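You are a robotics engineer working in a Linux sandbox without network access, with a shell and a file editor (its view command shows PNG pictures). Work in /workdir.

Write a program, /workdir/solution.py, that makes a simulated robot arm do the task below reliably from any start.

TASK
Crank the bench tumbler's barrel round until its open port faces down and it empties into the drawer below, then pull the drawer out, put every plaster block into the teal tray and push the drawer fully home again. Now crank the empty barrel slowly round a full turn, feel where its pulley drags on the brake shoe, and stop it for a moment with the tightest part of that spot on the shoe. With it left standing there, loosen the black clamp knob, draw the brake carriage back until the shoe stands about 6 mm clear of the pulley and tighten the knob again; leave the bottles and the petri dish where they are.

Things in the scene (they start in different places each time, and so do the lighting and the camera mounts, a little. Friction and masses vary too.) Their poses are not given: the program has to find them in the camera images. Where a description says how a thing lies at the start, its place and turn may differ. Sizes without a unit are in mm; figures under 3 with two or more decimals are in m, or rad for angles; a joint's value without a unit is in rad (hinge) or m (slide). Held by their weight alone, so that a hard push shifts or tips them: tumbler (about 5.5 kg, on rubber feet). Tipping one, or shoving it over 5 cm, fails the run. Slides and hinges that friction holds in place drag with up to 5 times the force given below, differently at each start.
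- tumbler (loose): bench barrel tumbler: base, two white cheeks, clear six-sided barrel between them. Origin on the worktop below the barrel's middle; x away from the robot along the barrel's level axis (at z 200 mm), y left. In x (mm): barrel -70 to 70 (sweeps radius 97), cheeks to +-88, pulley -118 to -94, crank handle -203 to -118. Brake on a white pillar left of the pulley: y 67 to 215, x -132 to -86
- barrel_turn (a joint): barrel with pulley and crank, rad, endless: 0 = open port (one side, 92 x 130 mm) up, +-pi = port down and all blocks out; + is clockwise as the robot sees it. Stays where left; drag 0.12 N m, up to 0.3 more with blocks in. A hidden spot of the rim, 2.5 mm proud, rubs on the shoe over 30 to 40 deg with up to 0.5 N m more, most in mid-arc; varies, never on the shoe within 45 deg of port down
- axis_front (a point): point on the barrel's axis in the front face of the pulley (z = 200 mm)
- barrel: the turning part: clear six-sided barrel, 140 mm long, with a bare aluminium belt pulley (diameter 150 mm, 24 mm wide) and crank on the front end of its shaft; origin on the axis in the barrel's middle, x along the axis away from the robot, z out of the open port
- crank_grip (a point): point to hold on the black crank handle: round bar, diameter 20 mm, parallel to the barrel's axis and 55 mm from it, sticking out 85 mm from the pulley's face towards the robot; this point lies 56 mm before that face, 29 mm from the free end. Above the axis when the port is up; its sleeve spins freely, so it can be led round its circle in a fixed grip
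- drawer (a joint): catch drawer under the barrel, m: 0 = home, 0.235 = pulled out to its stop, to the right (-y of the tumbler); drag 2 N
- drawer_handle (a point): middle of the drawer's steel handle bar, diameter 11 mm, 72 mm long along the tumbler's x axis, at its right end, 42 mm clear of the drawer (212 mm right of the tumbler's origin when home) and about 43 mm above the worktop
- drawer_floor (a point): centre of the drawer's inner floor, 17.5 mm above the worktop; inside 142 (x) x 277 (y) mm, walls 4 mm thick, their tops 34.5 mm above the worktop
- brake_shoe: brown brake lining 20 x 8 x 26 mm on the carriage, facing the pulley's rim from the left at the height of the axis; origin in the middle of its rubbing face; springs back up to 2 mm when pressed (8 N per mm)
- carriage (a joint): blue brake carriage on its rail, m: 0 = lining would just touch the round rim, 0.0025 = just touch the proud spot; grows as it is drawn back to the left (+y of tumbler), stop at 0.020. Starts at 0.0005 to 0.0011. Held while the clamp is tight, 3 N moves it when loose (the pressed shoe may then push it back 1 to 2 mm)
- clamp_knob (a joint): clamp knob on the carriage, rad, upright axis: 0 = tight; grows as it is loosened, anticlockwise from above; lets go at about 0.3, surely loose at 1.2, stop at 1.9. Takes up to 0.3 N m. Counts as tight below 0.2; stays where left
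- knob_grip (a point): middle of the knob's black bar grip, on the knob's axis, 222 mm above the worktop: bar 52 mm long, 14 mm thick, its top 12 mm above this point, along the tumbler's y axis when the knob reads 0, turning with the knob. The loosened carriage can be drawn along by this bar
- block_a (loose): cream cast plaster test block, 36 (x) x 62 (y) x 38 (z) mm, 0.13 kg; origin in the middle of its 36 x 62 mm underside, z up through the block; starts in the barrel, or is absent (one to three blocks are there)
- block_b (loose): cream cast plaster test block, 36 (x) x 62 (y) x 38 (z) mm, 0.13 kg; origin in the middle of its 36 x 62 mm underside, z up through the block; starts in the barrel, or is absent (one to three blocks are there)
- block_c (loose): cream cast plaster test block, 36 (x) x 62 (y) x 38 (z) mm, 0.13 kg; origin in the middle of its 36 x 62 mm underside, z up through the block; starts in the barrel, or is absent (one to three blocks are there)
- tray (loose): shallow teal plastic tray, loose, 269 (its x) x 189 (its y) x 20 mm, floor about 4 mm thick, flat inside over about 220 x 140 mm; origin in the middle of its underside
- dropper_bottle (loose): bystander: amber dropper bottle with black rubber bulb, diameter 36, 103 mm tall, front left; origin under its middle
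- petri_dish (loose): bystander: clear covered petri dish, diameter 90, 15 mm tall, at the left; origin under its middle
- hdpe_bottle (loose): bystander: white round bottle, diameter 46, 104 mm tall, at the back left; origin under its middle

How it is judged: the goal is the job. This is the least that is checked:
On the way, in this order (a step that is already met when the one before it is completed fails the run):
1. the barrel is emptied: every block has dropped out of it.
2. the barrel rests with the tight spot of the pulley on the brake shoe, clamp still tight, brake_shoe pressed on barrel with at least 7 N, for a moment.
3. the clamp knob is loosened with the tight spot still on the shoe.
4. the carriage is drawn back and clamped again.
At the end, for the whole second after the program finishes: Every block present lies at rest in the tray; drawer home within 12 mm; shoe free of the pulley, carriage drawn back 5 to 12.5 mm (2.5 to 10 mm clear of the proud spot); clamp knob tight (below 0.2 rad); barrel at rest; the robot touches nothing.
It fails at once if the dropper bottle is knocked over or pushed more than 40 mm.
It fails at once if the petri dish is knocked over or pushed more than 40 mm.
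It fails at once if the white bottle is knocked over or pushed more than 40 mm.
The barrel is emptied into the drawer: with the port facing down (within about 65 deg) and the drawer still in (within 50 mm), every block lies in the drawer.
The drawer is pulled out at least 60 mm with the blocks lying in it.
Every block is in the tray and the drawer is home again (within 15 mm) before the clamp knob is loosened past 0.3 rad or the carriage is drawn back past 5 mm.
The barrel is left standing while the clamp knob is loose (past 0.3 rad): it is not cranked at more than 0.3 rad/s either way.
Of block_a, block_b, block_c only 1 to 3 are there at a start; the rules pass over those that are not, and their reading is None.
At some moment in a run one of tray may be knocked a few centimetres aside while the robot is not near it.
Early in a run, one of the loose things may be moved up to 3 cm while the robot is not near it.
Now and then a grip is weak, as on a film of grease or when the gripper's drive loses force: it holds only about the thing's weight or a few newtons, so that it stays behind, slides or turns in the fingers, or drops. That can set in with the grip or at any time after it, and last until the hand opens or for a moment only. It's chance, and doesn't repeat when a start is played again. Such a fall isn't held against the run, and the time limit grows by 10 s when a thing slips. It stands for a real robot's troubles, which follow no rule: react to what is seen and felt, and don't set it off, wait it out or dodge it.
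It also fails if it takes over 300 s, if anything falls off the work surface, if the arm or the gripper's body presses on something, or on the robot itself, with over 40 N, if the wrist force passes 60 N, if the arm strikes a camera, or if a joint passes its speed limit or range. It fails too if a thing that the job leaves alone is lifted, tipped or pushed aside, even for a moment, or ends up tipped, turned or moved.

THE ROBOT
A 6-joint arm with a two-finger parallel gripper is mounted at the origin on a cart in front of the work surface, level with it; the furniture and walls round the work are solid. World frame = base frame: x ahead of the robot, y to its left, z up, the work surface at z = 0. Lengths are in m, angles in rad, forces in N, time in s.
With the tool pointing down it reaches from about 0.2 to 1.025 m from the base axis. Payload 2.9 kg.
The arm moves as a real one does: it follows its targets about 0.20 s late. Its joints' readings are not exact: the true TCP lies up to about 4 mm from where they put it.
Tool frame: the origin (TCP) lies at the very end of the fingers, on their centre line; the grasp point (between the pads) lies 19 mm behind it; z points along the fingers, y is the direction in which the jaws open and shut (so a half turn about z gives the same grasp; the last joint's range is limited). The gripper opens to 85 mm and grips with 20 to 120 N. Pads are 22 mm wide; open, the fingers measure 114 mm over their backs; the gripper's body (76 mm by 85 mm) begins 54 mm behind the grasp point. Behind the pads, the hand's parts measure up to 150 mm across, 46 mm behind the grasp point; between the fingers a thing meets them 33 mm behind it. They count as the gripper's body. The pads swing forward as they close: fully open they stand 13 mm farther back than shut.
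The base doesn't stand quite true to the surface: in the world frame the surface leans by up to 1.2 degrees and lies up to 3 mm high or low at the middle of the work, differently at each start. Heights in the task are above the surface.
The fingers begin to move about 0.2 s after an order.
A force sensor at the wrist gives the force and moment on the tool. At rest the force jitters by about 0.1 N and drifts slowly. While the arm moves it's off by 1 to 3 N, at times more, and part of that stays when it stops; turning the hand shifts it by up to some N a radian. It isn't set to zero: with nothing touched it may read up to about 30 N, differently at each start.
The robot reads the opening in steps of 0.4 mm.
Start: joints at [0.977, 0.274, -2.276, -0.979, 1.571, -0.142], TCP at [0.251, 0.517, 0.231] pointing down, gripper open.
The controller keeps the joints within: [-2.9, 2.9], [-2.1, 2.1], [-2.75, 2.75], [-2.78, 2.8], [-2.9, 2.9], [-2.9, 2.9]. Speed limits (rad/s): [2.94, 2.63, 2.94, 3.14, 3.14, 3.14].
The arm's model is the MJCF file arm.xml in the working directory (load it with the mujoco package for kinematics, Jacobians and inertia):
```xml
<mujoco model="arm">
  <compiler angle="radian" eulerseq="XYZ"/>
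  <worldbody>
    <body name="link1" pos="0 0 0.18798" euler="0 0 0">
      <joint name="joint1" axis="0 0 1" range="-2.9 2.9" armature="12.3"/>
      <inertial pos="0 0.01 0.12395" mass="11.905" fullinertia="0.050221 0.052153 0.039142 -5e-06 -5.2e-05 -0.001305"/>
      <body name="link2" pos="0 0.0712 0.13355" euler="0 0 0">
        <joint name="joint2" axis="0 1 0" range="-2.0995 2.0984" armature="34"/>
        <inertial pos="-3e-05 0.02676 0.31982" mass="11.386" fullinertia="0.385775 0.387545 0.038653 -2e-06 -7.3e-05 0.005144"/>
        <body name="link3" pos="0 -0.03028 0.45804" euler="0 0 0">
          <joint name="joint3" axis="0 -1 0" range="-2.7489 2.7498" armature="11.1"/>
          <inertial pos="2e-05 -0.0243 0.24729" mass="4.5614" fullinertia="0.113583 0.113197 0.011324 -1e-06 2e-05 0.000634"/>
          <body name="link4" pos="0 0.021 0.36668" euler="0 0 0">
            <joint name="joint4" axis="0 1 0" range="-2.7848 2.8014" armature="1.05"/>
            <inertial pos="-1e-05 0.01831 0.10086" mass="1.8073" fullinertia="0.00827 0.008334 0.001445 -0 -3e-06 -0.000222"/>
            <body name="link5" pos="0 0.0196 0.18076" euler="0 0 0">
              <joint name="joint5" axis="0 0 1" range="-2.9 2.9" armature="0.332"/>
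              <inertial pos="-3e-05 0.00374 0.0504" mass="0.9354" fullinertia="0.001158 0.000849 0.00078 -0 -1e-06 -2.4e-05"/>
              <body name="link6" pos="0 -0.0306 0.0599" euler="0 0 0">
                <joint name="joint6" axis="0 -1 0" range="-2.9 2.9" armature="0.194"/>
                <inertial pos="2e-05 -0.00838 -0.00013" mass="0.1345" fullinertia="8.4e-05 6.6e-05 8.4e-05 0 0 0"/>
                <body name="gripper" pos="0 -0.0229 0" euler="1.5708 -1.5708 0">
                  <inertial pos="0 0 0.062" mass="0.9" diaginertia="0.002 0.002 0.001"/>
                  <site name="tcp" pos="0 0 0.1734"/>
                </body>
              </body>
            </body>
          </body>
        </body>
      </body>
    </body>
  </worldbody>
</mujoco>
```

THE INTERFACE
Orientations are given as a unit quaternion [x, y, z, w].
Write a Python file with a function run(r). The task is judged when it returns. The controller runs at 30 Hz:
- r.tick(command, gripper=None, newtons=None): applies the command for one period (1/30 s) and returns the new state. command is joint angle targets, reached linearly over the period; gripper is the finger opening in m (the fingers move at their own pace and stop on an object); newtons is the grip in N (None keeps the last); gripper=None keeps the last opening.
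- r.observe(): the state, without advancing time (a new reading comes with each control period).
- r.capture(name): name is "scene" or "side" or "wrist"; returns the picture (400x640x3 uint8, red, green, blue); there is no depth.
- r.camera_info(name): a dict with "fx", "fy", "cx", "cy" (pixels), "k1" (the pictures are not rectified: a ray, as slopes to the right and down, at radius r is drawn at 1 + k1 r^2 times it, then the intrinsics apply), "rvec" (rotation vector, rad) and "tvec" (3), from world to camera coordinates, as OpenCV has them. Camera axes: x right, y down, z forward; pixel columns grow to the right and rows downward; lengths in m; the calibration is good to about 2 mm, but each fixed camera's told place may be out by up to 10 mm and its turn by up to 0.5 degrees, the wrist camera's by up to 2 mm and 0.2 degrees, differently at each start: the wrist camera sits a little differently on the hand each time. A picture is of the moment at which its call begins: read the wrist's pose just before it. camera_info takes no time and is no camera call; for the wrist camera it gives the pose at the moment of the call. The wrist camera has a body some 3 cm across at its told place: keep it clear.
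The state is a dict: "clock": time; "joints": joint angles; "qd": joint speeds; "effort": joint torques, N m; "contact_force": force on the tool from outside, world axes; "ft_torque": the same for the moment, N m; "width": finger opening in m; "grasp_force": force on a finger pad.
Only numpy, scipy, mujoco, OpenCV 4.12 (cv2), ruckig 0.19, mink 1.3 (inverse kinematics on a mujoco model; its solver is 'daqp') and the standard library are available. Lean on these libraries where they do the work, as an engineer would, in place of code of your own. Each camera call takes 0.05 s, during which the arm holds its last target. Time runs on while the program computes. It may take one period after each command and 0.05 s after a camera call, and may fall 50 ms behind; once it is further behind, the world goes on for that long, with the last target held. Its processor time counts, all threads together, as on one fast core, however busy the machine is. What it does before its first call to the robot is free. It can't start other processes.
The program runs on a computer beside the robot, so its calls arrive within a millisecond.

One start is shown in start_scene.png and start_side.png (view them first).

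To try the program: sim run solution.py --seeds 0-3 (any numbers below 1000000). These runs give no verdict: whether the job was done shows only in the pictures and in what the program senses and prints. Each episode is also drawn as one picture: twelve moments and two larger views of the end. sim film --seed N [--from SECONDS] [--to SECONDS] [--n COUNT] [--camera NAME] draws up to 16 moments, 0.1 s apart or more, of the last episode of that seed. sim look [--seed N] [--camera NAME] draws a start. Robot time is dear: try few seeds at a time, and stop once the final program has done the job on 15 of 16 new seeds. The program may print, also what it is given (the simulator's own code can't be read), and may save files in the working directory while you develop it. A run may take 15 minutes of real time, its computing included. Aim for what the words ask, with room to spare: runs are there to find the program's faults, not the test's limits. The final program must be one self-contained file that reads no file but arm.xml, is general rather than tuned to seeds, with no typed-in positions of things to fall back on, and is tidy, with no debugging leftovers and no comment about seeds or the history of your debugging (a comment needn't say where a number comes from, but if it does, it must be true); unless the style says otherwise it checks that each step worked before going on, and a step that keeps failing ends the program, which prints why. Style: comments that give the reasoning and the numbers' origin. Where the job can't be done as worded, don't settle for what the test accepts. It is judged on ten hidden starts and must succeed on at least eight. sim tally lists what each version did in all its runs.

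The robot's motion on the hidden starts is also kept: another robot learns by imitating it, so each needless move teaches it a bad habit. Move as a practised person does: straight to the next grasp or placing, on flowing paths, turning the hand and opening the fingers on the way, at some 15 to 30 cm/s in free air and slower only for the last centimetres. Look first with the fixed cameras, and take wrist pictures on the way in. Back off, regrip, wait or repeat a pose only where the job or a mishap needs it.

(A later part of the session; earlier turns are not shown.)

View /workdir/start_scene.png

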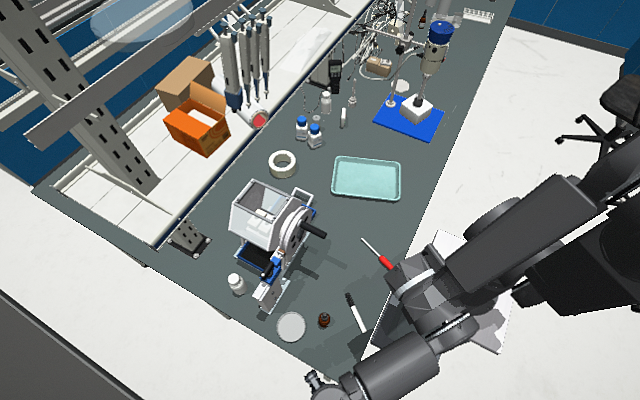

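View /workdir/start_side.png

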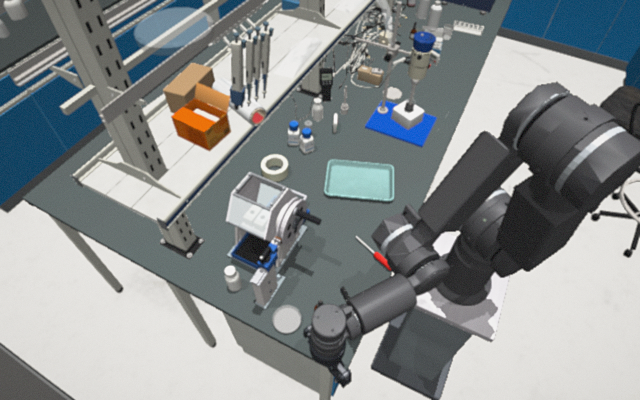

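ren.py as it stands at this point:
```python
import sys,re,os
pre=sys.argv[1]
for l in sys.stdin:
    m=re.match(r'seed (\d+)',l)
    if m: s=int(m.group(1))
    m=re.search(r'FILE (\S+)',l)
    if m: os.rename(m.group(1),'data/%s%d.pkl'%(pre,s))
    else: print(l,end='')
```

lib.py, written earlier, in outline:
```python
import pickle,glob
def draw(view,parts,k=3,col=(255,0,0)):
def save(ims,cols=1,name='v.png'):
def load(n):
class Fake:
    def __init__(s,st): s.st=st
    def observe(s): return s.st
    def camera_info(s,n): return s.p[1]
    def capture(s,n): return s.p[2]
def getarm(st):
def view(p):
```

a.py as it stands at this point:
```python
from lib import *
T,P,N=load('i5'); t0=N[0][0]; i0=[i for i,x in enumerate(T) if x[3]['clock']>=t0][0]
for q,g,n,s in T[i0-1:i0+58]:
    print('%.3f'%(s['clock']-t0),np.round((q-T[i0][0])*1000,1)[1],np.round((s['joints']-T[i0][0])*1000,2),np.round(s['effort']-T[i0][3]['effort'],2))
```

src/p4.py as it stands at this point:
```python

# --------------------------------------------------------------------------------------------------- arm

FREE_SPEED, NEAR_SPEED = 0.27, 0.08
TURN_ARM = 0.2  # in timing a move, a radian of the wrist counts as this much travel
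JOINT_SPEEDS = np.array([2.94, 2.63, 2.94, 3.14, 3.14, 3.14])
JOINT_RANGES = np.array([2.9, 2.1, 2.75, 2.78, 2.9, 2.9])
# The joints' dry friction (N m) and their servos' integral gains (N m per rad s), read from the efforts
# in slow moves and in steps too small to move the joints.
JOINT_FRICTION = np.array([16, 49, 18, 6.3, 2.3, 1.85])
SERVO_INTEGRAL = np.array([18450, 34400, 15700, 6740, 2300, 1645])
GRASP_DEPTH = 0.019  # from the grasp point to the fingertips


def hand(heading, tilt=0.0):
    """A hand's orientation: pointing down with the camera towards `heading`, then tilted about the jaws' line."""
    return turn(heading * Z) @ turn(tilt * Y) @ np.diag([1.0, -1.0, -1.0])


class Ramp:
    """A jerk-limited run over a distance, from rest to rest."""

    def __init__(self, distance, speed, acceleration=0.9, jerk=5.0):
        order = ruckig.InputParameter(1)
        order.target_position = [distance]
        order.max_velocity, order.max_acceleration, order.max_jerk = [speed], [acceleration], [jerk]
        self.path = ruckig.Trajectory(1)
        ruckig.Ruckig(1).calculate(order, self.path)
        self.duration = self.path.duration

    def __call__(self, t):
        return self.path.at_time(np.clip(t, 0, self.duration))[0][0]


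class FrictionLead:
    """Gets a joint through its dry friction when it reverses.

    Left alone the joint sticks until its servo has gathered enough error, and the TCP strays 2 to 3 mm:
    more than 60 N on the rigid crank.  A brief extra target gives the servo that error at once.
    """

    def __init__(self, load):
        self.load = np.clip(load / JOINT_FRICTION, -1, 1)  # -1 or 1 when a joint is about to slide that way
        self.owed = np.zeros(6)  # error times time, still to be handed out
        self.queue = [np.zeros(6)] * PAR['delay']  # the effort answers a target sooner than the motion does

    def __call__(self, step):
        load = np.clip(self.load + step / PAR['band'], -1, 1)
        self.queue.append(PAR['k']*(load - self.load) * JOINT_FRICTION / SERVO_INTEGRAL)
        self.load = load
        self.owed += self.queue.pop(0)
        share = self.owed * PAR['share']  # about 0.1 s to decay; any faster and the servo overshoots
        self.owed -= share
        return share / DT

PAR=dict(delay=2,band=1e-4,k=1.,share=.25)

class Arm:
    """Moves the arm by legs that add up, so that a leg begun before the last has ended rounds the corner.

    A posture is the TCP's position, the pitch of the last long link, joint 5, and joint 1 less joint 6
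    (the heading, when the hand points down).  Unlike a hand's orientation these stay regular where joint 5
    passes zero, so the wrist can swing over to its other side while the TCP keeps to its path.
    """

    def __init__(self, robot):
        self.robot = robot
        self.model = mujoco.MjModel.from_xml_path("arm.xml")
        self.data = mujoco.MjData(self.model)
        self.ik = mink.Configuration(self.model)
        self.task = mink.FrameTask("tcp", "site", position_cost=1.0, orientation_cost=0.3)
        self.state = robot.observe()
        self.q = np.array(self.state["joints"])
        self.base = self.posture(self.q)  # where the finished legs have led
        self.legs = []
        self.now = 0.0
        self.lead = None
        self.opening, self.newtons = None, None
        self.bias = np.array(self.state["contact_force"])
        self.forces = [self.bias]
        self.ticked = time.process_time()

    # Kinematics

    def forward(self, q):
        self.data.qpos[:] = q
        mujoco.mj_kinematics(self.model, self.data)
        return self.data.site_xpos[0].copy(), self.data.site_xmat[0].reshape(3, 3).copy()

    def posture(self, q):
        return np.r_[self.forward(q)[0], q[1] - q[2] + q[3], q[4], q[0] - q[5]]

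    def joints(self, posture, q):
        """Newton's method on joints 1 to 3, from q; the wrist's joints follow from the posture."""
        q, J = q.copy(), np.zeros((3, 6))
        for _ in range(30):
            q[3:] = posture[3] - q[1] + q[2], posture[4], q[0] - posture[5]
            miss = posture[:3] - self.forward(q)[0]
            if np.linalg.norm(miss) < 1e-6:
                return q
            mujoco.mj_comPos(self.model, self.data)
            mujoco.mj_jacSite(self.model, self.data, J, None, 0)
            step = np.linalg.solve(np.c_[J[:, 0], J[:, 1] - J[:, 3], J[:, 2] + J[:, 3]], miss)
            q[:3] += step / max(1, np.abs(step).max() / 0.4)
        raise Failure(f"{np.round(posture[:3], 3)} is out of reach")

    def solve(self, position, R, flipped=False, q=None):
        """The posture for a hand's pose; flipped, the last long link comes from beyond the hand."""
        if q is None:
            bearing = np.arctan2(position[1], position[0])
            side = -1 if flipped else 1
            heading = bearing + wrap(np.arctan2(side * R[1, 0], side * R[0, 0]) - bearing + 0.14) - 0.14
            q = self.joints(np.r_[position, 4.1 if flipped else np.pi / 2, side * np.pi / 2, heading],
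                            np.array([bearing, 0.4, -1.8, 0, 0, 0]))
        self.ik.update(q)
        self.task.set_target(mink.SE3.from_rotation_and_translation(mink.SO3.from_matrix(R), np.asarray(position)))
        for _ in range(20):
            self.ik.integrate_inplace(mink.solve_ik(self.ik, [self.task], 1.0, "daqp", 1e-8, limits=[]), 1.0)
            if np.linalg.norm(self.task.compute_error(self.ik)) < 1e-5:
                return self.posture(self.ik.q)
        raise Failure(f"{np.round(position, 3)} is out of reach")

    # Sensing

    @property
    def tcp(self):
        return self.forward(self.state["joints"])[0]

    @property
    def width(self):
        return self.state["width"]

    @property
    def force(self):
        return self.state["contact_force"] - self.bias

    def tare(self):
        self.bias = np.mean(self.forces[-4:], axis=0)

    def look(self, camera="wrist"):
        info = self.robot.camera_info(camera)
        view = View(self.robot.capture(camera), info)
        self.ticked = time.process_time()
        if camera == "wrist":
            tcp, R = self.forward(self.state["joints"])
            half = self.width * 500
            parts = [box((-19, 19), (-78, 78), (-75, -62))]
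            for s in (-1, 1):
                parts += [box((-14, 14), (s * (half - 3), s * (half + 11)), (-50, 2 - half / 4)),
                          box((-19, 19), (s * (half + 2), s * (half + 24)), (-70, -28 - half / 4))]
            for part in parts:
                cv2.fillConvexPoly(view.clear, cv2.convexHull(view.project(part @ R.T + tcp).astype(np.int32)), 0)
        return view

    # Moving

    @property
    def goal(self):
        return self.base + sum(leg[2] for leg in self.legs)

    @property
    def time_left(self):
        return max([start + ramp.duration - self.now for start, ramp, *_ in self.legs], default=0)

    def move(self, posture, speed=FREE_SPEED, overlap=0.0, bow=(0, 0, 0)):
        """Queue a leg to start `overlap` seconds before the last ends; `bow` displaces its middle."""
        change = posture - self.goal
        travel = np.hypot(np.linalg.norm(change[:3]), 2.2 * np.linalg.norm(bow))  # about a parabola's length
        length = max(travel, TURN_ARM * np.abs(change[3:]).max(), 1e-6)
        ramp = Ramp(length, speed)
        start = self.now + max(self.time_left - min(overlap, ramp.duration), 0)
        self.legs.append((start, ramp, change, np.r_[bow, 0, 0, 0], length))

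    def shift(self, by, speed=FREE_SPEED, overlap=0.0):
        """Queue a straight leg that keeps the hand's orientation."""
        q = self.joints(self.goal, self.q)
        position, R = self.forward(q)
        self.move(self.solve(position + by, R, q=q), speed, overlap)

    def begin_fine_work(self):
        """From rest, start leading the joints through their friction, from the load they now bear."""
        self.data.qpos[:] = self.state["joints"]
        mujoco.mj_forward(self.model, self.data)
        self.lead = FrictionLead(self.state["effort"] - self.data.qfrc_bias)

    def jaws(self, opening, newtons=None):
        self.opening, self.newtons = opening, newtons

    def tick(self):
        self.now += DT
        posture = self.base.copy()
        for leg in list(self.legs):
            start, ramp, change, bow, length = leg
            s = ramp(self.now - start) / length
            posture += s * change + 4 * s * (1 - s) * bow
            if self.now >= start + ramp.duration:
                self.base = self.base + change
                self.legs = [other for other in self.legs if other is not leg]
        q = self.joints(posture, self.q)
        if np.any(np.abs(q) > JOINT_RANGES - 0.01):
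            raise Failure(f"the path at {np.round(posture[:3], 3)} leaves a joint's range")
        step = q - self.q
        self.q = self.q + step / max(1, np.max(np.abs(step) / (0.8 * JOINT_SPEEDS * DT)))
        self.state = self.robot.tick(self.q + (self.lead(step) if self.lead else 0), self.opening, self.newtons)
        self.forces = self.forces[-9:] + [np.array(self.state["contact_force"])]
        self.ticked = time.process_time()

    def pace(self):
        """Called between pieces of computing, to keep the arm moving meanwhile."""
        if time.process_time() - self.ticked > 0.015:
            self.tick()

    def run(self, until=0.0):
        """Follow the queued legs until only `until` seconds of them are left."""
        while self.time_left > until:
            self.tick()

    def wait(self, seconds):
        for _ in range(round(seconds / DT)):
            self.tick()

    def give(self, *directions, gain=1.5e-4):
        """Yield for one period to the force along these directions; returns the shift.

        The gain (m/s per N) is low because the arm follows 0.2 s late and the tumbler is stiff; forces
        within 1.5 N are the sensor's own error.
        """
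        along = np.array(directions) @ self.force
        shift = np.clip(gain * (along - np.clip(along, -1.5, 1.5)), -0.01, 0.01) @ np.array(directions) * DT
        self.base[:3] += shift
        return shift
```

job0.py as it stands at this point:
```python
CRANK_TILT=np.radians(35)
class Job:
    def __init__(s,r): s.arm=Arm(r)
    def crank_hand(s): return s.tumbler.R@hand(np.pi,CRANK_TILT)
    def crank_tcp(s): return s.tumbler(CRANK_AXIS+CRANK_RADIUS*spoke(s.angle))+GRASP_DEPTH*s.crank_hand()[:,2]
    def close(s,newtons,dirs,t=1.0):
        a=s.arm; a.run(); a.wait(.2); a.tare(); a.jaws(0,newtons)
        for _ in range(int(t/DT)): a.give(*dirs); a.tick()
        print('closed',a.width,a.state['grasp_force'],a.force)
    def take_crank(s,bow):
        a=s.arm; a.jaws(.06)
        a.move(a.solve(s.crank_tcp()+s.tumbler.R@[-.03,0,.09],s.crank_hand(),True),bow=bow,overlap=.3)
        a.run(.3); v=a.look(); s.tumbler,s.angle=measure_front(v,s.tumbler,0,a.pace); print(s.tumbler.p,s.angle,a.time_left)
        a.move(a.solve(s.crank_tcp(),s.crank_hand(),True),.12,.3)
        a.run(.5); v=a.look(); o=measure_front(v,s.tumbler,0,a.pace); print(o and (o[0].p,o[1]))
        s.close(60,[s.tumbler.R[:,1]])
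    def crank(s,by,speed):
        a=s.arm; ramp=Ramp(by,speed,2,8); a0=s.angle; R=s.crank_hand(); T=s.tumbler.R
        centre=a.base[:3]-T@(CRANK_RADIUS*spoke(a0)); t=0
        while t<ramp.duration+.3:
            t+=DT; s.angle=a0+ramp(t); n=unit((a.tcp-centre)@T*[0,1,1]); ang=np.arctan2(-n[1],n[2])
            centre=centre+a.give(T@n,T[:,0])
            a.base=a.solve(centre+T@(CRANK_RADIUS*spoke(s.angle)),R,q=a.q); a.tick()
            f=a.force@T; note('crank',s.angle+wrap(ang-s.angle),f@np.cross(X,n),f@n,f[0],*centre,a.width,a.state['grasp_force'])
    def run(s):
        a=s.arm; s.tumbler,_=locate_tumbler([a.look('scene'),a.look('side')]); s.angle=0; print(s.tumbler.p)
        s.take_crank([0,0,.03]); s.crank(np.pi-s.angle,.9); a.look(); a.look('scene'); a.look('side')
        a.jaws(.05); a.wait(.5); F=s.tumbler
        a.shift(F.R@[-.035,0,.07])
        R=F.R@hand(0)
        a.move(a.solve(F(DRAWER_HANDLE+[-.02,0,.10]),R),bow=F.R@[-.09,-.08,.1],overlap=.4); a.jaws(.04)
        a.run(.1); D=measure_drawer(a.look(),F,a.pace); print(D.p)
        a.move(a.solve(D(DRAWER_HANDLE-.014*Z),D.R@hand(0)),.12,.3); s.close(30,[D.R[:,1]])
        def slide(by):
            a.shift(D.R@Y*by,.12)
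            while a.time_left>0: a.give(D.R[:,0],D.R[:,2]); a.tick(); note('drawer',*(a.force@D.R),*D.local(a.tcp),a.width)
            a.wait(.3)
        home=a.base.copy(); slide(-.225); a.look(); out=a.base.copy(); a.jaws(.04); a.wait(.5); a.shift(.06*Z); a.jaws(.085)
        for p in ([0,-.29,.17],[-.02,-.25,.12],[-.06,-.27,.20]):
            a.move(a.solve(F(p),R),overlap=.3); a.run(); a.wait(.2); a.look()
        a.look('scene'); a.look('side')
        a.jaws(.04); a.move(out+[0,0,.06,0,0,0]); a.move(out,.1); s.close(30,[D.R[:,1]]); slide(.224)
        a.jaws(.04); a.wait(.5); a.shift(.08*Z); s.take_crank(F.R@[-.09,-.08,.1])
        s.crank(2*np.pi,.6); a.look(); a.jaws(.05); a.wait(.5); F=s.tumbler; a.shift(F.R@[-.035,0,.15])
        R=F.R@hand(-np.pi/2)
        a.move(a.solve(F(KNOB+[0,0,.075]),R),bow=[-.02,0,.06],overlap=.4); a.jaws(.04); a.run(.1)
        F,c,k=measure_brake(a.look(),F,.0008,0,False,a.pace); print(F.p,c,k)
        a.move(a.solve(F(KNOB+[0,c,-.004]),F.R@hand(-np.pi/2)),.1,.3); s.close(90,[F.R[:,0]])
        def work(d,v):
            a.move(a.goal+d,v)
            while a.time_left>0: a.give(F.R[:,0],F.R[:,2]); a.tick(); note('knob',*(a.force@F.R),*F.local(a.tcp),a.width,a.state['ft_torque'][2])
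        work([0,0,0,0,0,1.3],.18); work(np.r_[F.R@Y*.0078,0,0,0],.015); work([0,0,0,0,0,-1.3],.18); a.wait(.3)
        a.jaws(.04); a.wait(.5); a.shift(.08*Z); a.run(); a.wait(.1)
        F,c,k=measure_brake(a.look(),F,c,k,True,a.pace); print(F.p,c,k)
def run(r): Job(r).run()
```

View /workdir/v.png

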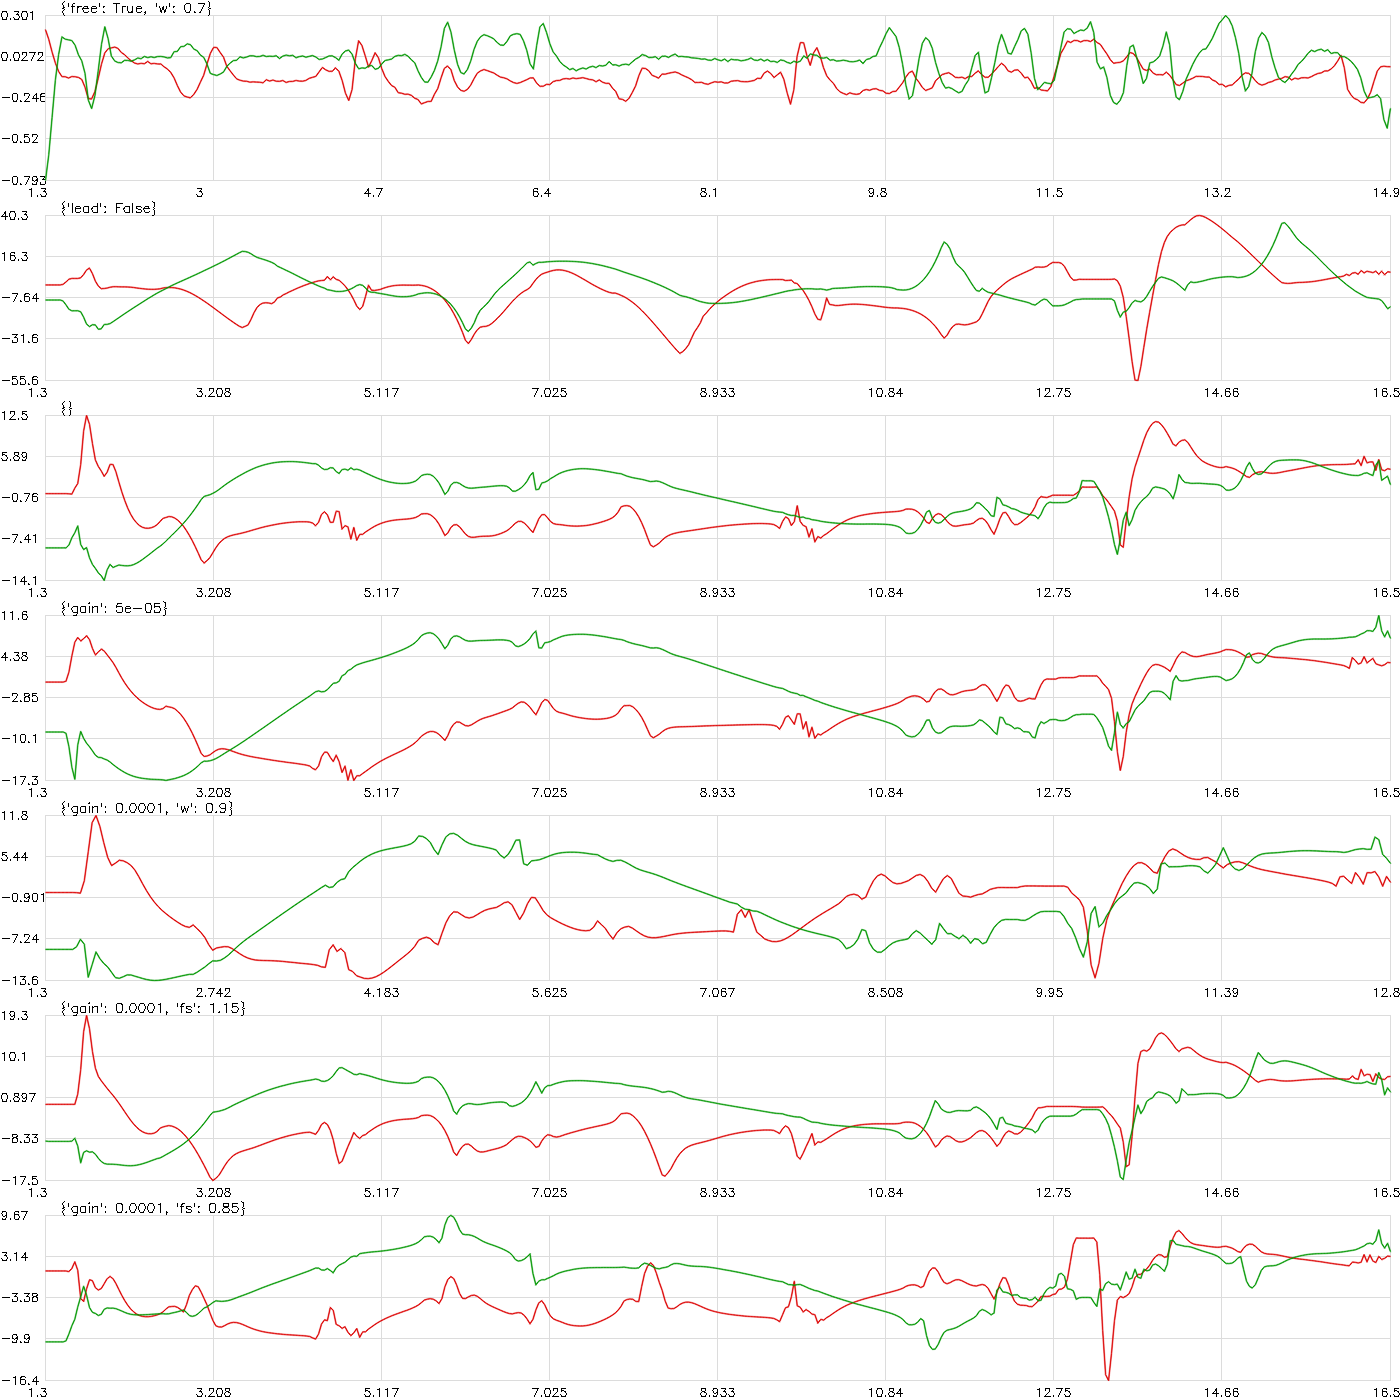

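```bash
cd /workdir; python3 - <<'E'
s=open('/workdir/src/p4.py').read()
s=s.replace('''        self.data.qpos[:] = self.state["joints"]
        mujoco.mj_forward(self.model, self.data)
        self.lead = FrictionLead(self.state["effort"] - self.data.qfrc_bias)
''','''        # The target is set to where the joints have stuck, or the servos would free them with a jerk later.
        self.q = np.array(self.state["joints"])
        self.base = self.posture(self.q)
        mujoco.mj_forward(self.model, self.data)
        self.lead = FrictionLead(self.state["effort"] - self.data.qfrc_bias)
''')
open('/workdir/src/p4.py','w').write(s)
s=open('/workdir/job0.py').read()
s=s.replace("a.tare(); a.jaws(0,newtons)\n","a.tare(); a.jaws(0,newtons); a.wait(.2); a.begin_fine_work()\n").replace("t=1.0","t=.7")
s=s.replace("a.wait(.5);","a.wait(.5); a.lead=None;").replace("s.close(60","s.close(40").replace("Ramp(by,speed,2,8)","Ramp(by,speed,1,4)").replace("np.pi-s.angle,.9","np.pi-s.angle,.8")
open('/workdir/job0.py','w').write(s)
E
cat src/p*.py job0.py rec.py > dev.py; time sim run dev.py --seeds 3 | python3 ren.py r
cat > pl.py <<'E'
from lib import *
import sys
ims=[]
for n in sys.argv[1:]:
  T,P,N=load(n)
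  for tag,cols in (('crank',(3,4,5)),('drawer',(2,3,4)),('knob',(2,3,4))):
    L=[x for x in N if x[1]==tag]
    if not L: continue
    t=np.array([x[0] for x in L]); cut=np.r_[0,np.flatnonzero(np.diff(t)>1)+1,len(t)]
    for a,b in zip(cut,cut[1:]):
        M=np.array([[x[0],0,*x[2:]] for x in L[a:b]])
        ims.append(plot([(M[:,0],M[:,c]) for c in cols]+([(M[:,0],M[:,2])] if tag=='crank' else [])+([(M[:,0],(M[:,-1]-M[0,-1])*10)] if tag=='knob' else []),950,250,n+' '+tag))
save(ims,2)
E
python3 pl.py r3
```

View /workdir/v.png

```text
seed 3: stopped at 31.64 s: the arm or the gripper's body pressed on something with over 40 N (arm wrist2 on barrel_c6) (31.64 s, 0.09 s of it while the program computed)
  peaks (forces smoothed over 0.04 s; joint_speed as a share of its limit): {'wrist_N': 53.2, 'joint_speed': 0.65}
  printed:
    0.0 [0.602 0.16  0.    0.    0.    0.   ]
    2.8 [ 0.6058  0.1654 -0.0005  0.0002 -0.0203  0.0195] -0.05328237313482879 0.1608265004959577
    3.6 (array([ 0.6058,  0.1643,  0.0003, -0.0029, -0.0203,  0.0197]), np.float64(-0.05106721988095467))
    5.1 closed 0.018921 38.99188756942749 [-5.7267  0.403   0.9781]
    14.2 [ 0.608   0.1668  0.      0.0002 -0.0203  0.0245]
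    16.6 closed 0.009639 29.345158338546753 [-4.514  -1.1769  5.1977]
    26.9 closed 0.009639 29.47514533996582 [-5.0944  4.4676  6.3157]
seed 3 drawn, picture: /workdir/pics/film_23_3.png
1 run

real	1m10.231s
user	0m0.065s
sys	0m0.015s
```

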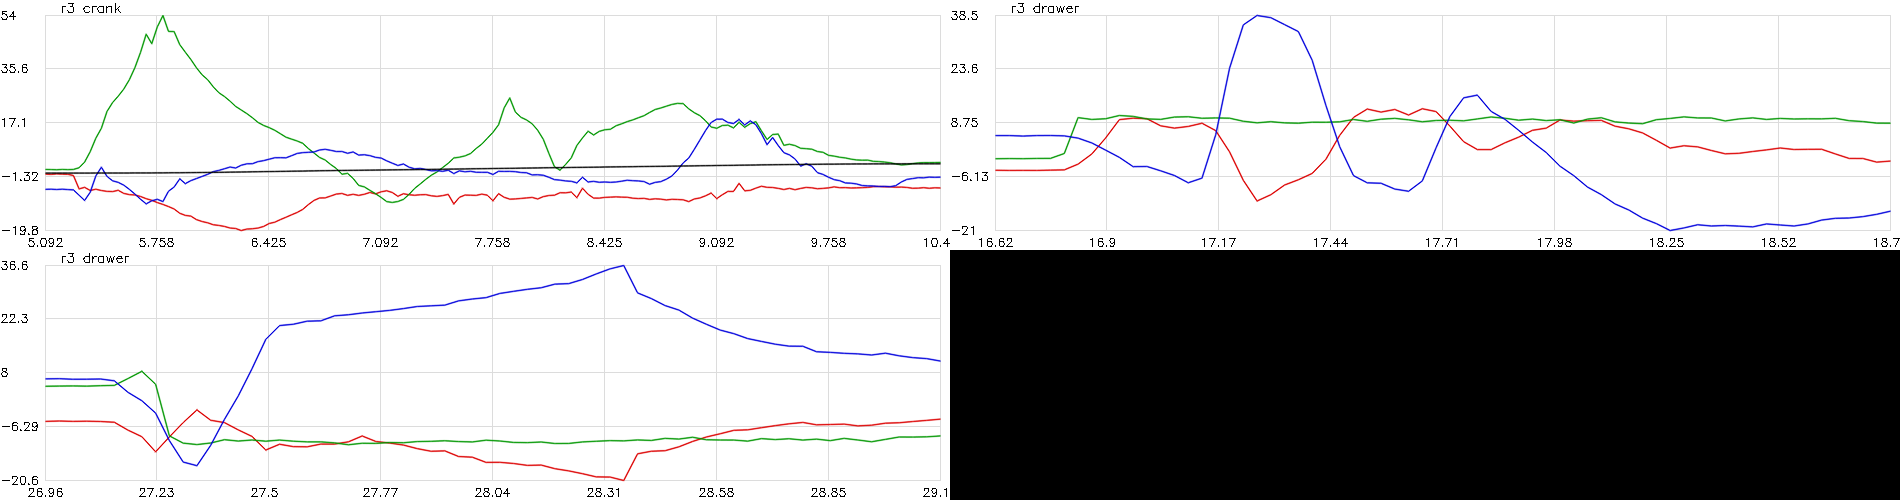

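```bash
cd /workdir; cat > a.py <<'E'
from lib import *
T,P,N=load('r3'); a=getarm(T[0][3]); FC=JOINT_FRICTION
def show(t0,t1,st=1):
  L=[x for x in T if t0<x[3]['clock']<t1]; q0=L[0][3]['joints']; p0=a.forward(q0)[0]
  for q,g,n,s in L[::st]:
    a.data.qpos[:]=s['joints']; mujoco.mj_forward(a.model,a.data); f=(s['effort']-a.data.qfrc_bias)/FC
    print('%.2f'%s['clock'],np.round((q-q0)*1000,1),np.round((s['joints']-q0)*1000,1),np.round(f,1),np.round((a.forward(s['joints'])[0]-p0)*1000,2),np.round(s['contact_force']-L[0][3]['contact_force']))
show(4.3,6.4)
show(16.5,18.8,2)
E
python3 a.py
```

```text
4.33 [-0.1  0.4 -0.5 -0.5 -0.  -0.1] [0. 0. 0. 0. 0. 0.] [-1.   0.9 -1.  -1.  -1.  -1. ] [0. 0. 0.] [0. 0. 0.]
4.36 [-0.1  0.4 -0.5 -0.5 -0.  -0.1] [-0.  -0.  -0.1 -0.2 -0.  -0. ] [-1.   0.9 -1.  -1.  -1.  -1. ] [-0.01 -0.   -0.04] [ 0. -0.  0.]
4.39 [-0.  -0.  -0.1 -0.2 -0.  -0. ] [ 0.  -0.  -0.2 -0.3 -0.  -0. ] [-1.   0.9 -1.  -1.  -1.  -1. ] [-0.03  0.01 -0.07] [-0. -0.  0.]
4.42 [-0.  -0.  -0.1 -0.2 -0.  -0. ] [-0.  -0.  -0.3 -0.3 -0.  -0. ] [-1.   0.9 -1.  -1.  -1.  -1. ] [-0.04 -0.01 -0.09] [-0.  0.  0.]
4.46 [-0.  -0.  -0.1 -0.2 -0.  -0. ] [-0.  -0.  -0.4 -0.4 -0.  -0. ] [-1.   0.9 -1.  -1.  -1.  -1. ] [-0.05 -0.01 -0.11] [-0. -0.  0.]
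4.49 [-0.  -0.  -0.1 -0.2 -0.  -0. ] [ 0.  -0.  -0.4 -0.4 -0.  -0. ] [-1.   0.9 -1.  -1.  -1.  -1. ] [-0.05 -0.01 -0.11] [-0. -0.  0.]
4.53 [-0.  -0.  -0.1 -0.2 -0.  -0. ] [-0.  -0.  -0.4 -0.4 -0.  -0.1] [-1.   0.8 -0.9 -1.  -1.  -1. ] [-0.05 -0.01 -0.11] [-0. -0.  0.]
4.56 [-0.  -0.  -0.1 -0.2 -0.  -0. ] [-0.  -0.  -0.3 -0.4 -0.  -0.1] [-1.   0.8 -0.9 -0.9 -1.  -1. ] [-0.05 -0.01 -0.11] [-0.  0.  0.]
4.59 [-0.  -0.  -0.1 -0.2 -0.  -0. ] [ 0.  -0.  -0.3 -0.4 -0.  -0.1] [-1.   0.8 -0.9 -0.9 -1.  -1. ] [-0.06 -0.   -0.11] [-0. -0.  0.]
4.62 [-0.  -0.  -0.1 -0.2 -0.  -0. ] [-0.1 -0.  -0.5 -0.2  0.4 -0.1] [-0.9  0.8 -0.9 -0.9 -1.  -1. ] [-0.11 -0.17 -0.12] [ -3. -19.   2.]
4.66 [-0.2 -0.1 -0.2 -0.2 -0.  -0.2] [ 0.1 -0.  -0.4 -0.3 -1.2 -0.1] [-0.9  0.8 -0.9 -0.9 -0.4 -1. ] [-0.15  0.26 -0.15] [-6.  8. -1.]
4.69 [-0.1 -0.  -0.2 -0.2 -0.  -0.1] [-0.1 -0.  -0.4 -0.3 -2.6 -0.1] [-0.9  0.8 -0.9 -0.9 -0.3 -1. ] [-0.19  0.48 -0.19] [-5. -0.  1.]
4.72 [-0.3 -6.1 -0.3 -0.4 -0.  -0.1] [-0.2  0.  -0.4 -0.3 -2.6 -0.1] [-0.9  0.8 -0.9 -0.9 -0.3 -1. ] [-0.18  0.47 -0.2 ] [-6.  0.  1.]
4.76 [ 4.7 -2.1  3.   0.7 -0.   6.3] [-0.2  0.  -0.4 -0.3 -2.6 -0.1] [-1.   0.7 -0.9 -0.9 -0.3 -1. ] [-0.18  0.47 -0.19] [-6.  0.  1.]
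4.79 [ 3.5 -1.6  2.2  0.5 -0.   4.7] [-0.2  0.  -0.4 -0.3 -2.6 -0. ] [-0.7  0.5 -0.8 -0.9 -0.3 -1. ] [-0.18  0.48 -0.19] [-6.  0.  1.]
4.83 [ 2.6 -1.2  1.6  0.3 -0.   3.5] [-0.2 -0.  -0.4 -0.3 -2.6 -0.1] [-0.3  0.5 -0.7 -0.9 -0.3 -0.8] [-0.19  0.48 -0.19] [-6.  0.  1.]
4.86 [ 1.9 -0.9  1.2  0.2 -0.   2.6] [-0.2 -0.  -0.4 -0.3 -2.6 -0.1] [-0.2  0.5 -0.6 -0.8 -0.3 -0.6] [-0.18  0.48 -0.19] [-6.  0.  1.]
4.89 [ 1.4 -0.7  0.8  0.1 -0.   1.9] [-0.2 -0.  -0.4 -0.3 -2.6 -0.1] [-0.2  0.6 -0.6 -0.8 -0.3 -0.5] [-0.17  0.47 -0.18] [-5.  0.  1.]
4.92 [ 1.  -0.5  0.6  0.  -0.   1.4] [-0.2 -0.  -0.4 -0.3 -2.6 -0.1] [-0.3  0.6 -0.6 -0.8 -0.3 -0.5] [-0.18  0.48 -0.19] [-6.  0.  1.]
4.96 [ 0.7 -0.4  0.4 -0.  -0.   1. ] [-0.2 -0.  -0.4 -0.3 -2.6 -0.1] [-0.4  0.7 -0.6 -0.8 -0.4 -0.5] [-0.17  0.48 -0.18] [-6.  0.  1.]
4.99 [ 0.5 -0.3  0.3 -0.1 -0.   0.7] [-0.2  0.  -0.4 -0.3 -2.6 -0.1] [-0.5  0.7 -0.7 -0.8 -0.3 -0.5] [-0.18  0.47 -0.19] [-6.  0.  1.]
5.03 [ 0.4 -0.2  0.1 -0.1 -0.   0.5] [-0.2 -0.  -0.4 -0.3 -2.6 -0.1] [-0.6  0.7 -0.7 -0.8 -0.3 -0.5] [-0.18  0.48 -0.19] [-6.  0.  1.]
5.06 [ 0.2 -0.2  0.1 -0.1 -0.   0.3] [-0.2 -0.  -0.4 -0.3 -2.6 -0.1] [-0.7  0.7 -0.7 -0.8 -0.3 -0.6] [-0.19  0.48 -0.18] [-6.  0.  1.]
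5.09 [ 0.1  0.1  0.4  0.4 -0.1  0.2] [-0.2 -0.  -0.4 -0.3 -2.6 -0.1] [-0.7  0.8 -0.8 -0.9 -0.3 -0.7] [-0.18  0.47 -0.19] [-6.  0.  1.]
5.12 [ 0.   0.1  0.3  0.4 -0.1  0.1] [-0.2 -0.  -0.4 -0.3 -2.6 -0.1] [-0.8  0.8 -0.8 -0.9 -0.4 -0.7] [-0.18  0.47 -0.18] [-5.  0.  1.]
5.16 [-1.9  5.  14.  13.3 -0.2  0.1] [-0.2 -0.  -0.4 -0.3 -2.6 -0. ] [-0.8  0.8 -0.8 -0.8 -0.3 -0.8] [-0.19  0.48 -0.19] [-6.  0.  1.]
5.19 [-2.5 -1.2  4.1  8.  -0.2 -1. ] [-0.2 -0.  -0.4 -0.3 -2.6 -0.1] [-0.9  0.9 -0.5 -0.6 -0.4 -0.8] [-0.18  0.48 -0.19] [-5.  0.  1.]
5.22 [-4.4 -7.8 -5.5  3.2 -0.4 -5.3] [-0.2 -0.  -0.4 -0.3 -2.6 -0.1] [-1.2  1.1 -0.  -0.1 -0.4 -0.9] [-0.17  0.47 -0.18] [-6.  0.  1.]
5.26 [ -3.8 -15.7  -7.   -1.7  -0.6  -5.7] [-0.2 -0.  -0.4 -0.3 -2.6 -0.1] [-1.3  0.8 -0.2  0.2 -0.4 -1. ] [-0.18  0.46 -0.19] [-6.  1.  1.]
5.29 [ -3.6 -12.1  -5.7  -6.5  -0.8  -4.9] [-0.5 -0.  -0.4 -0.3 -2.7 -0.1] [-1.3  0.1 -0.7  0.1 -0.4 -1.2] [-0.15  0.37 -0.19] [-8.  5.  1.]
5.33 [-3.7 -9.5 -4.9 -5.1 -1.2 -4.5] [-0.9 -0.  -0.5 -0.2 -2.7 -1.1] [-1.3 -0.5 -1.1 -0.2 -0.4 -1. ] [-0.11  0.17 -0.19] [-9.  5.  3.]
5.36 [-4.1 -7.7 -4.5 -4.1 -1.7 -4.5] [-1.3 -0.  -0.8 -0.2 -2.7 -2.5] [-1.2 -0.7 -1.1 -0.6 -0.4 -0.9] [-0.18 -0.05 -0.27] [-7.  6.  7.]
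5.39 [-4.8 -6.5 -4.4 -3.4 -2.3 -4.8] [-1.7 -0.  -1.3 -0.3 -2.7 -3.2] [-1.2 -0.7 -1.1 -1.  -0.5 -0.9] [-0.35 -0.29 -0.41] [-1.  6. 12.]
5.42 [-5.8 -5.8 -4.4 -2.9 -3.  -5.4] [-2.1 -0.1 -1.8 -0.4 -2.7 -3.5] [-1.2 -0.6 -1.1 -1.2 -0.5 -1. ] [-0.5  -0.52 -0.53] [ 2.  7. 15.]
5.46 [-7.  -5.5 -4.6 -2.6 -3.8 -6.2] [-2.5 -0.1 -2.1 -0.8 -2.7 -3.8] [-1.2 -0.5 -1.2 -1.2 -0.6 -1. ] [-0.45 -0.69 -0.62] [-2.  7. 21.]
5.49 [-8.4 -5.5 -5.  -2.4 -4.7 -7.3] [-2.9 -0.1 -2.3 -0.9 -2.7 -4.2] [-1.3 -0.4 -1.2 -1.3 -0.7 -1. ] [-0.45 -0.86 -0.68] [-3.  7. 24.]
5.53 [-10.1  -5.7  -5.6  -2.3  -5.7  -8.6] [-3.3 -0.1 -2.4 -0.9 -3.  -4.6] [-1.3 -0.3 -1.3 -1.3 -0.7 -1. ] [-0.44 -1.   -0.71] [-4.  7. 26.]
5.56 [-11.9  -6.1  -6.3  -2.3  -6.8 -10. ] [-3.9 -0.1 -2.5 -0.9 -4.1 -5.1] [-1.4 -0.2 -1.3 -1.3 -0.5 -1. ] [-0.45 -1.04 -0.76] [-5.  8. 28.]
5.59 [-14.   -6.7  -7.1  -2.4  -8.  -11.7] [-4.7 -0.1 -2.7 -0.8 -5.1 -5.7] [-1.4 -0.2 -1.3 -1.3 -0.5 -1. ] [-0.44 -1.16 -0.82] [-6.  8. 32.]
5.62 [-16.2  -7.5  -8.   -2.6  -9.3 -13.5] [-5.6 -0.1 -2.9 -0.8 -5.9 -6.5] [-1.5 -0.2 -1.4 -1.3 -0.5 -1. ] [-0.43 -1.43 -0.88] [-8.  9. 36.]
5.66 [-18.7  -8.3  -9.1  -2.9 -10.8 -15.4] [-6.8 -0.1 -3.2 -0.7 -6.7 -7.5] [-1.5 -0.3 -1.4 -1.3 -0.5 -1. ] [-0.44 -1.78 -0.97] [-10.   9.  41.]
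5.69 [-21.3  -9.4 -10.3  -3.2 -12.3 -17.6] [-8.1 -0.2 -3.5 -0.7 -7.6 -8.6] [-1.6 -0.4 -1.4 -1.4 -0.5 -1. ] [-0.44 -2.2  -1.07] [-12.  10.  47.]
5.72 [-24.1 -10.5 -11.6  -3.6 -13.9 -19.8] [ -9.7  -0.1  -4.   -0.7  -8.8 -10. ] [-1.6 -0.5 -1.5 -1.4 -0.4 -1. ] [-0.46 -2.68 -1.23] [-11.  10.  44.]
5.76 [-27.1 -11.6 -13.   -4.1 -15.7 -22.3] [-11.4  -0.2  -4.6  -0.7 -10.  -11.4] [-1.6 -0.6 -1.5 -1.4 -0.4 -1. ] [-0.51 -3.25 -1.4 ] [-10.  10.  50.]
5.79 [-30.3 -12.8 -14.5  -4.6 -17.6 -24.9] [-13.4  -0.2  -5.3  -0.7 -11.2 -13. ] [-1.6 -0.7 -1.5 -1.5 -0.5 -1. ] [-0.55 -3.92 -1.58] [-11.  10.  54.]
5.83 [-33.7 -14.1 -16.1  -5.3 -19.5 -27.7] [-15.7  -0.4  -6.1  -0.7 -12.5 -14.8] [-1.6 -0.8 -1.6 -1.5 -0.5 -1. ] [-0.59 -4.68 -1.72] [-7. 10. 49.]
5.86 [-37.2 -15.3 -17.9  -6.  -21.6 -30.6] [-18.1  -0.9  -7.   -0.8 -14.  -16.8] [-1.6 -0.8 -1.6 -1.6 -0.4 -1. ] [-0.64 -5.51 -1.76] [-6. 11. 49.]
5.89 [-41.  -16.6 -19.7  -7.  -23.8 -33.7] [-20.8  -1.7  -8.   -0.9 -15.5 -18.9] [-1.5 -0.7 -1.6 -1.7 -0.5 -1. ] [-0.67 -6.41 -1.71] [-3. 11. 45.]
5.92 [-45.  -17.8 -21.6  -8.  -26.1 -36.9] [-23.6  -2.6  -9.2  -1.5 -17.3 -21.3] [-1.5 -0.7 -1.7 -1.5 -0.4 -1. ] [-0.59 -7.34 -1.69] [-5. 12. 42.]
5.96 [-49.  -18.9 -23.7  -9.3 -28.5 -40.2] [-26.7  -3.6 -10.6  -2.3 -19.3 -23.7] [-1.6 -0.7 -1.6 -1.5 -0.3 -1. ] [-0.53 -8.29 -1.67] [-4. 11. 40.]
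5.99 [-53.2 -20.1 -25.8 -10.7 -30.9 -43.6] [-29.9  -4.7 -12.2  -3.1 -21.4 -26.3] [-1.6 -0.7 -1.6 -1.4 -0.3 -1. ] [-0.51 -9.31 -1.67] [-3. 12. 37.]
6.03 [-57.5 -21.1 -28.  -12.2 -33.4 -47.1] [-33.3  -5.8 -13.9  -4.2 -23.6 -29.1] [-1.6 -0.7 -1.6 -1.4 -0.3 -1. ] [ -0.47 -10.41  -1.73] [-2. 12. 35.]
6.06 [-61.8 -22.1 -30.3 -13.8 -35.9 -50.6] [-36.9  -6.9 -15.7  -5.3 -25.8 -32. ] [-1.6 -0.7 -1.6 -1.3 -0.3 -1. ] [ -0.42 -11.57  -1.8 ] [-1. 12. 34.]
6.09 [-66.1 -23.1 -32.7 -15.6 -38.4 -54.1] [-40.6  -8.  -17.6  -6.6 -28.  -35.1] [-1.5 -0.7 -1.5 -1.3 -0.2 -1. ] [ -0.37 -12.77  -1.92] [-0. 12. 32.]
6.12 [-70.4 -23.9 -35.  -17.5 -41.  -57.6] [-44.5  -9.1 -19.6  -7.9 -30.4 -38.2] [-1.5 -0.7 -1.5 -1.2 -0.2 -1. ] [ -0.33 -14.03  -2.06] [ 0. 12. 30.]
6.16 [-74.6 -24.7 -37.4 -19.4 -43.5 -61.1] [-48.5 -10.1 -21.7  -9.3 -32.8 -41.4] [-1.5 -0.7 -1.5 -1.2 -0.2 -1. ] [ -0.27 -15.32  -2.26] [ 1. 12. 30.]
6.19 [-78.9 -25.4 -39.9 -21.5 -45.9 -64.6] [-52.6 -11.1 -23.8 -10.8 -35.2 -44.7] [-1.5 -0.8 -1.5 -1.2 -0.2 -1. ] [ -0.22 -16.66  -2.49] [ 1. 12. 29.]
6.22 [-83.  -26.  -42.3 -23.6 -48.4 -68. ] [-56.8 -12.1 -26.  -12.4 -37.6 -48.1] [-1.5 -0.8 -1.5 -1.2 -0.2 -1. ] [ -0.16 -18.03  -2.77] [ 1. 12. 27.]
6.26 [-87.2 -26.5 -44.8 -25.8 -50.8 -71.3] [-61.  -13.  -28.3 -14.2 -40.  -51.5] [-1.4 -0.8 -1.5 -1.1 -0.2 -1. ] [ -0.09 -19.42  -3.09] [ 2. 12. 27.]
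6.29 [-91.3 -27.  -47.2 -28.1 -53.2 -74.7] [-65.2 -13.8 -30.6 -16.  -42.4 -54.9] [-1.4 -0.8 -1.5 -1.1 -0.2 -1. ] [ -0.05 -20.83  -3.47] [ 3. 12. 26.]
6.33 [-95.4 -27.4 -49.7 -30.5 -55.6 -78. ] [-69.5 -14.6 -33.  -17.9 -44.7 -58.3] [-1.4 -0.8 -1.5 -1.1 -0.3 -1. ] [  0.01 -22.25  -3.88] [ 3. 11. 25.]
6.36 [-99.4 -27.7 -52.2 -32.9 -58.  -81.2] [-73.8 -15.3 -35.4 -20.  -47.  -61.7] [-1.4 -0.8 -1.5 -1.1 -0.3 -1. ] [  0.07 -23.68  -4.34] [ 3. 11. 23.]
6.39 [-103.3  -27.9  -54.7  -35.5  -60.3  -84.5] [-78.  -16.  -37.8 -22.1 -49.2 -65.1] [-1.3 -0.8 -1.5 -1.  -0.3 -1. ] [  0.14 -25.1   -4.85] [ 4. 10. 22.]
16.52 [-0.1  0.  -0.5  0.2 -1.4 -0.1] [0. 0. 0. 0. 0. 0.] [ 0.9  0.9  0.4 -0.9 -0.   0.8] [0. 0. 0.] [0. 0. 0.]
16.59 [-0.1  0.  -0.5  0.2 -1.4 -0.1] [ 0.  0. -0.  0. -0.  0.] [ 0.9  0.9  0.4 -0.9 -0.1  0.8] [-0.    0.   -0.01] [-0. -0.  0.]
16.66 [-0.6 -0.1 -0.5  0.3 -1.4 -0.6] [ 0. -0.  0.  0. -0.  0.] [ 0.8  0.9  0.4 -0.9 -0.2  0.8] [-0.  0.  0.] [-0. -0.  0.]
16.73 [-15.5 -10.1  -2.1   5.8  -1.  -19. ] [-0.  0. -0.  0. -0. -0.] [ 0.6  0.8  0.2 -0.8 -0.3  0.7] [-0.01 -0.   -0.01] [-0. -0.  0.]
16.79 [-17.5 -14.5   4.1  11.6  -1.  -19.5] [-0.  0. -0.  0.  0.  0.] [-1.5 -0.1  0.2 -0.3 -0.4 -0.3] [-0.01 -0.01 -0.01] [ 0.  1. -0.]
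16.86 [-25.6  -8.3   4.9   9.7  -0.9 -26.8] [-1.7  0.   0.  -0.   0.3 -0.9] [-1.9 -0.9  0.7  0.8 -0.4 -1.3] [-0.06 -0.99 -0.  ] [ 4. 11. -2.]
16.93 [-36.6  -4.8   7.   10.3  -0.8 -37.2] [-5.8 -0.   0.2 -0.   0.3 -7.4] [-2.  -0.8  0.9  1.3 -0.4 -1.1] [-0.14 -3.52  0.06] [14. 12. -6.]
16.99 [-48.3   1.3  10.   12.3  -0.6 -48.6] [-12.2   0.    1.4   1.1   0.3 -14.2] [-2.  -0.3  0.9  1.1 -0.4 -1.1] [-0.02 -7.5   0.09] [14. 11. -8.]
17.06 [-60.3  12.   13.4  15.1  -0.4 -60.5] [-20.7   0.    3.3   3.    0.3 -22.7] [-1.9  0.4  0.9  1.  -0.3 -1.1] [  0.2 -12.9   0.1] [ 12.  12. -11.]
17.12 [-72.5  10.8  17.1  18.3  -0.2 -72.6] [-30.9   0.2   5.6   5.    0.3 -32.6] [-1.8  1.5  1.   0.9 -0.3 -1.1] [  0.39 -19.32   0.1 ] [ 13.  11. -11.]
17.19 [-84.8   6.4  21.2  22.1   0.1 -84.8] [-42.1   2.4   8.7   5.2   0.2 -43.4] [-1.7  1.3  0.8  1.6 -0.2 -1.1] [  0.76 -26.51  -0.46] [ 4. 11. 19.]
17.26 [-97.1   3.2  25.1  26.7   0.3 -97.1] [-54.1   4.5  12.4   5.4   0.2 -54.9] [-1.5  1.   0.8  2.2 -0.2 -1.1] [  1.3  -34.24  -0.84] [-9. 10. 33.]
17.32 [-109.4  -15.1   29.1   31.5    0.5 -109.4] [-66.3   4.7  15.8   8.7   0.2 -66.7] [-1.5  0.3  0.9  2.  -0.1 -1.1] [  1.48 -42.1   -0.87] [-5. 10. 31.]
17.39 [-121.6   -9.5   33.5   36.6    0.7 -121.6] [-78.6   4.5  19.6  12.9   0.2 -78.7] [-1.5 -1.1  0.8  1.9 -0.1 -1.1] [  1.67 -50.01  -0.77] [-2. 10. 21.]
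17.46 [-133.7   -6.2   38.5   41.8    1.  -133.7] [-90.8   2.9  23.5  19.4   0.3 -90.8] [-1.6 -0.9  0.9  1.2 -0.  -1.1] [  1.72 -57.85  -0.36] [ 9. 10. -3.]
17.52 [-145.7   -3.6   44.    47.     1.2 -145.7] [-102.7    2.1   27.7   25.5    0.4 -102.9] [-1.7 -0.8  0.8  1.1 -0.  -1.1] [  1.77 -65.59  -0.17] [ 17.  11. -13.]
17.59 [-157.6   14.6   49.9   52.4    1.4 -157.6] [-114.7    2.1   32.4   30.6    1.7 -115. ] [-1.7 -0.   0.8  1.  -0.3 -1.1] [  2.04 -73.18  -0.17] [ 17.  11. -14.]
17.66 [-169.4    8.6   56.1   58.     1.6 -169.3] [-126.7    2.2   37.4   35.9    1.8 -127. ] [-1.7  1.4  0.9  1.  -0.2 -1.1] [  2.18 -81.07  -0.24] [ 17.  11. -12.]
17.73 [-181.     5.5   62.6   63.9    1.8 -181. ] [-138.6    3.9   43.1   39.6    1.7 -139. ] [-1.7  1.1  0.8  1.5 -0.1 -1.1] [  2.54 -89.11  -0.64] [12. 11.  6.]
17.79 [-192.6    3.6   69.1   70.2    2.1 -192.6] [-150.6    5.2   49.1   44.1    1.7 -150.9] [-1.6  0.9  0.8  1.6 -0.1 -1.1] [  2.95 -97.27  -0.85] [ 5. 11. 11.]
17.86 [-204.2    2.7   75.8   76.7    2.3 -204.1] [-162.5    5.3   55.1   50.4    1.7 -162.7] [-1.6  0.7  0.9  1.4 -0.  -1.1] [   3.14 -105.35   -0.8 ] [ 7. 11.  5.]
17.93 [-215.6    2.6   82.8   83.2    2.5 -215.5] [-174.2    5.3   61.2   56.9    1.7 -174.4] [-1.6  0.5  0.9  1.3  0.  -1.1] [   3.33 -113.32   -0.71] [11. 11. -2.]
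17.99 [-226.8    3.    90.1   89.9    2.7 -226.8] [-185.7    5.3   67.6   63.8    1.7 -185.9] [-1.7  0.4  0.9  1.1  0.1 -1.1] [   3.53 -121.25   -0.62] [14. 11. -8.]
18.06 [-238.     3.7   97.9   96.8    3.  -238. ] [-197.1    5.3   74.2   70.9    2.8 -197.4] [-1.7  0.4  1.   0.9 -0.2 -1.1] [   3.76 -128.93   -0.52] [ 14.  11. -14.]
18.12 [-249.     4.8  105.9  103.8    3.2 -249. ] [-208.4    5.4   80.9   78.3    3.2 -208.8] [-1.7  0.5  1.1  0.7 -0.2 -1.1] [   3.87 -136.72   -0.42] [ 12.  10. -19.]
18.19 [-260.     6.   114.2  110.8    3.4 -259.9] [-219.7    5.4   87.6   86.     3.2 -220. ] [-1.7  0.6  1.3  0.5 -0.1 -1.1] [   3.81 -144.59   -0.38] [ 11.  10. -23.]
18.26 [-270.8    7.5  122.6  117.8    3.6 -270.8] [-231.     5.4   94.4   93.8    3.2 -231.1] [-1.6  0.8  1.5  0.2 -0.1 -1.1] [   3.69 -152.49   -0.33] [  6.  11. -26.]
18.32 [-281.6    9.1  131.3  125.     3.9 -281.5] [-242.1    5.4  101.7  101.1    3.1 -242.2] [-1.6  1.   1.6  0.2 -0.  -1.1] [   3.85 -160.51    0.04] [  7.  11. -24.]
18.39 [-292.2   10.8  140.2  132.3    4.1 -292.2] [-253.1    6.2  109.8  107.9    3.1 -253.2] [-1.6  0.9  1.5  0.3  0.  -1.1] [   4.2  -168.61    0.22] [  5.  10. -25.]
18.46 [-302.8   12.6  149.4  139.7    4.3 -302.7] [-264.     7.8  118.3  115.1    3.1 -264. ] [-1.6  0.8  1.5  0.2  0.1 -1.1] [   4.43 -176.64   -0.01] [  5.  11. -25.]
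18.52 [-313.    14.4  158.6  147.2    4.5 -312.9] [-274.7    9.6  127.   122.3    3.1 -274.7] [-1.6  0.8  1.5  0.2  0.1 -1.1] [   4.66 -184.64   -0.31] [  6.  11. -25.]
18.59 [-321.4   16.   166.5  153.5    4.7 -321.3] [-285.4   11.4  135.9  129.6    3.1 -285.3] [-1.5  0.8  1.5  0.3  0.2 -1.1] [   4.88 -192.63   -0.58] [  6.  11. -24.]
18.66 [-326.3   17.2  171.2  157.2    4.8 -326.2] [-295.7   13.1  144.9  136.6    3.1 -295.5] [-1.4  0.8  1.4  0.3  0.3 -1.1] [   5.2  -200.52   -0.68] [  5.  11. -23.]
18.73 [-327.9   17.8  172.9  158.2    4.8 -327.8] [-305.    14.7  153.3  143.1    3.1 -304.4] [-1.1  0.8  1.2  0.2  0.3 -1. ] [   5.48 -207.74   -0.75] [  3.  10. -22.]
18.79 [-328.    18.2  173.1  158.     4.9 -328. ] [-312.3   16.1  159.9  147.9    3.1 -311.1] [-0.9  0.8  1.1  0.2  0.3 -1. ] [   5.68 -213.43   -0.82] [  3.  10. -21.]
```

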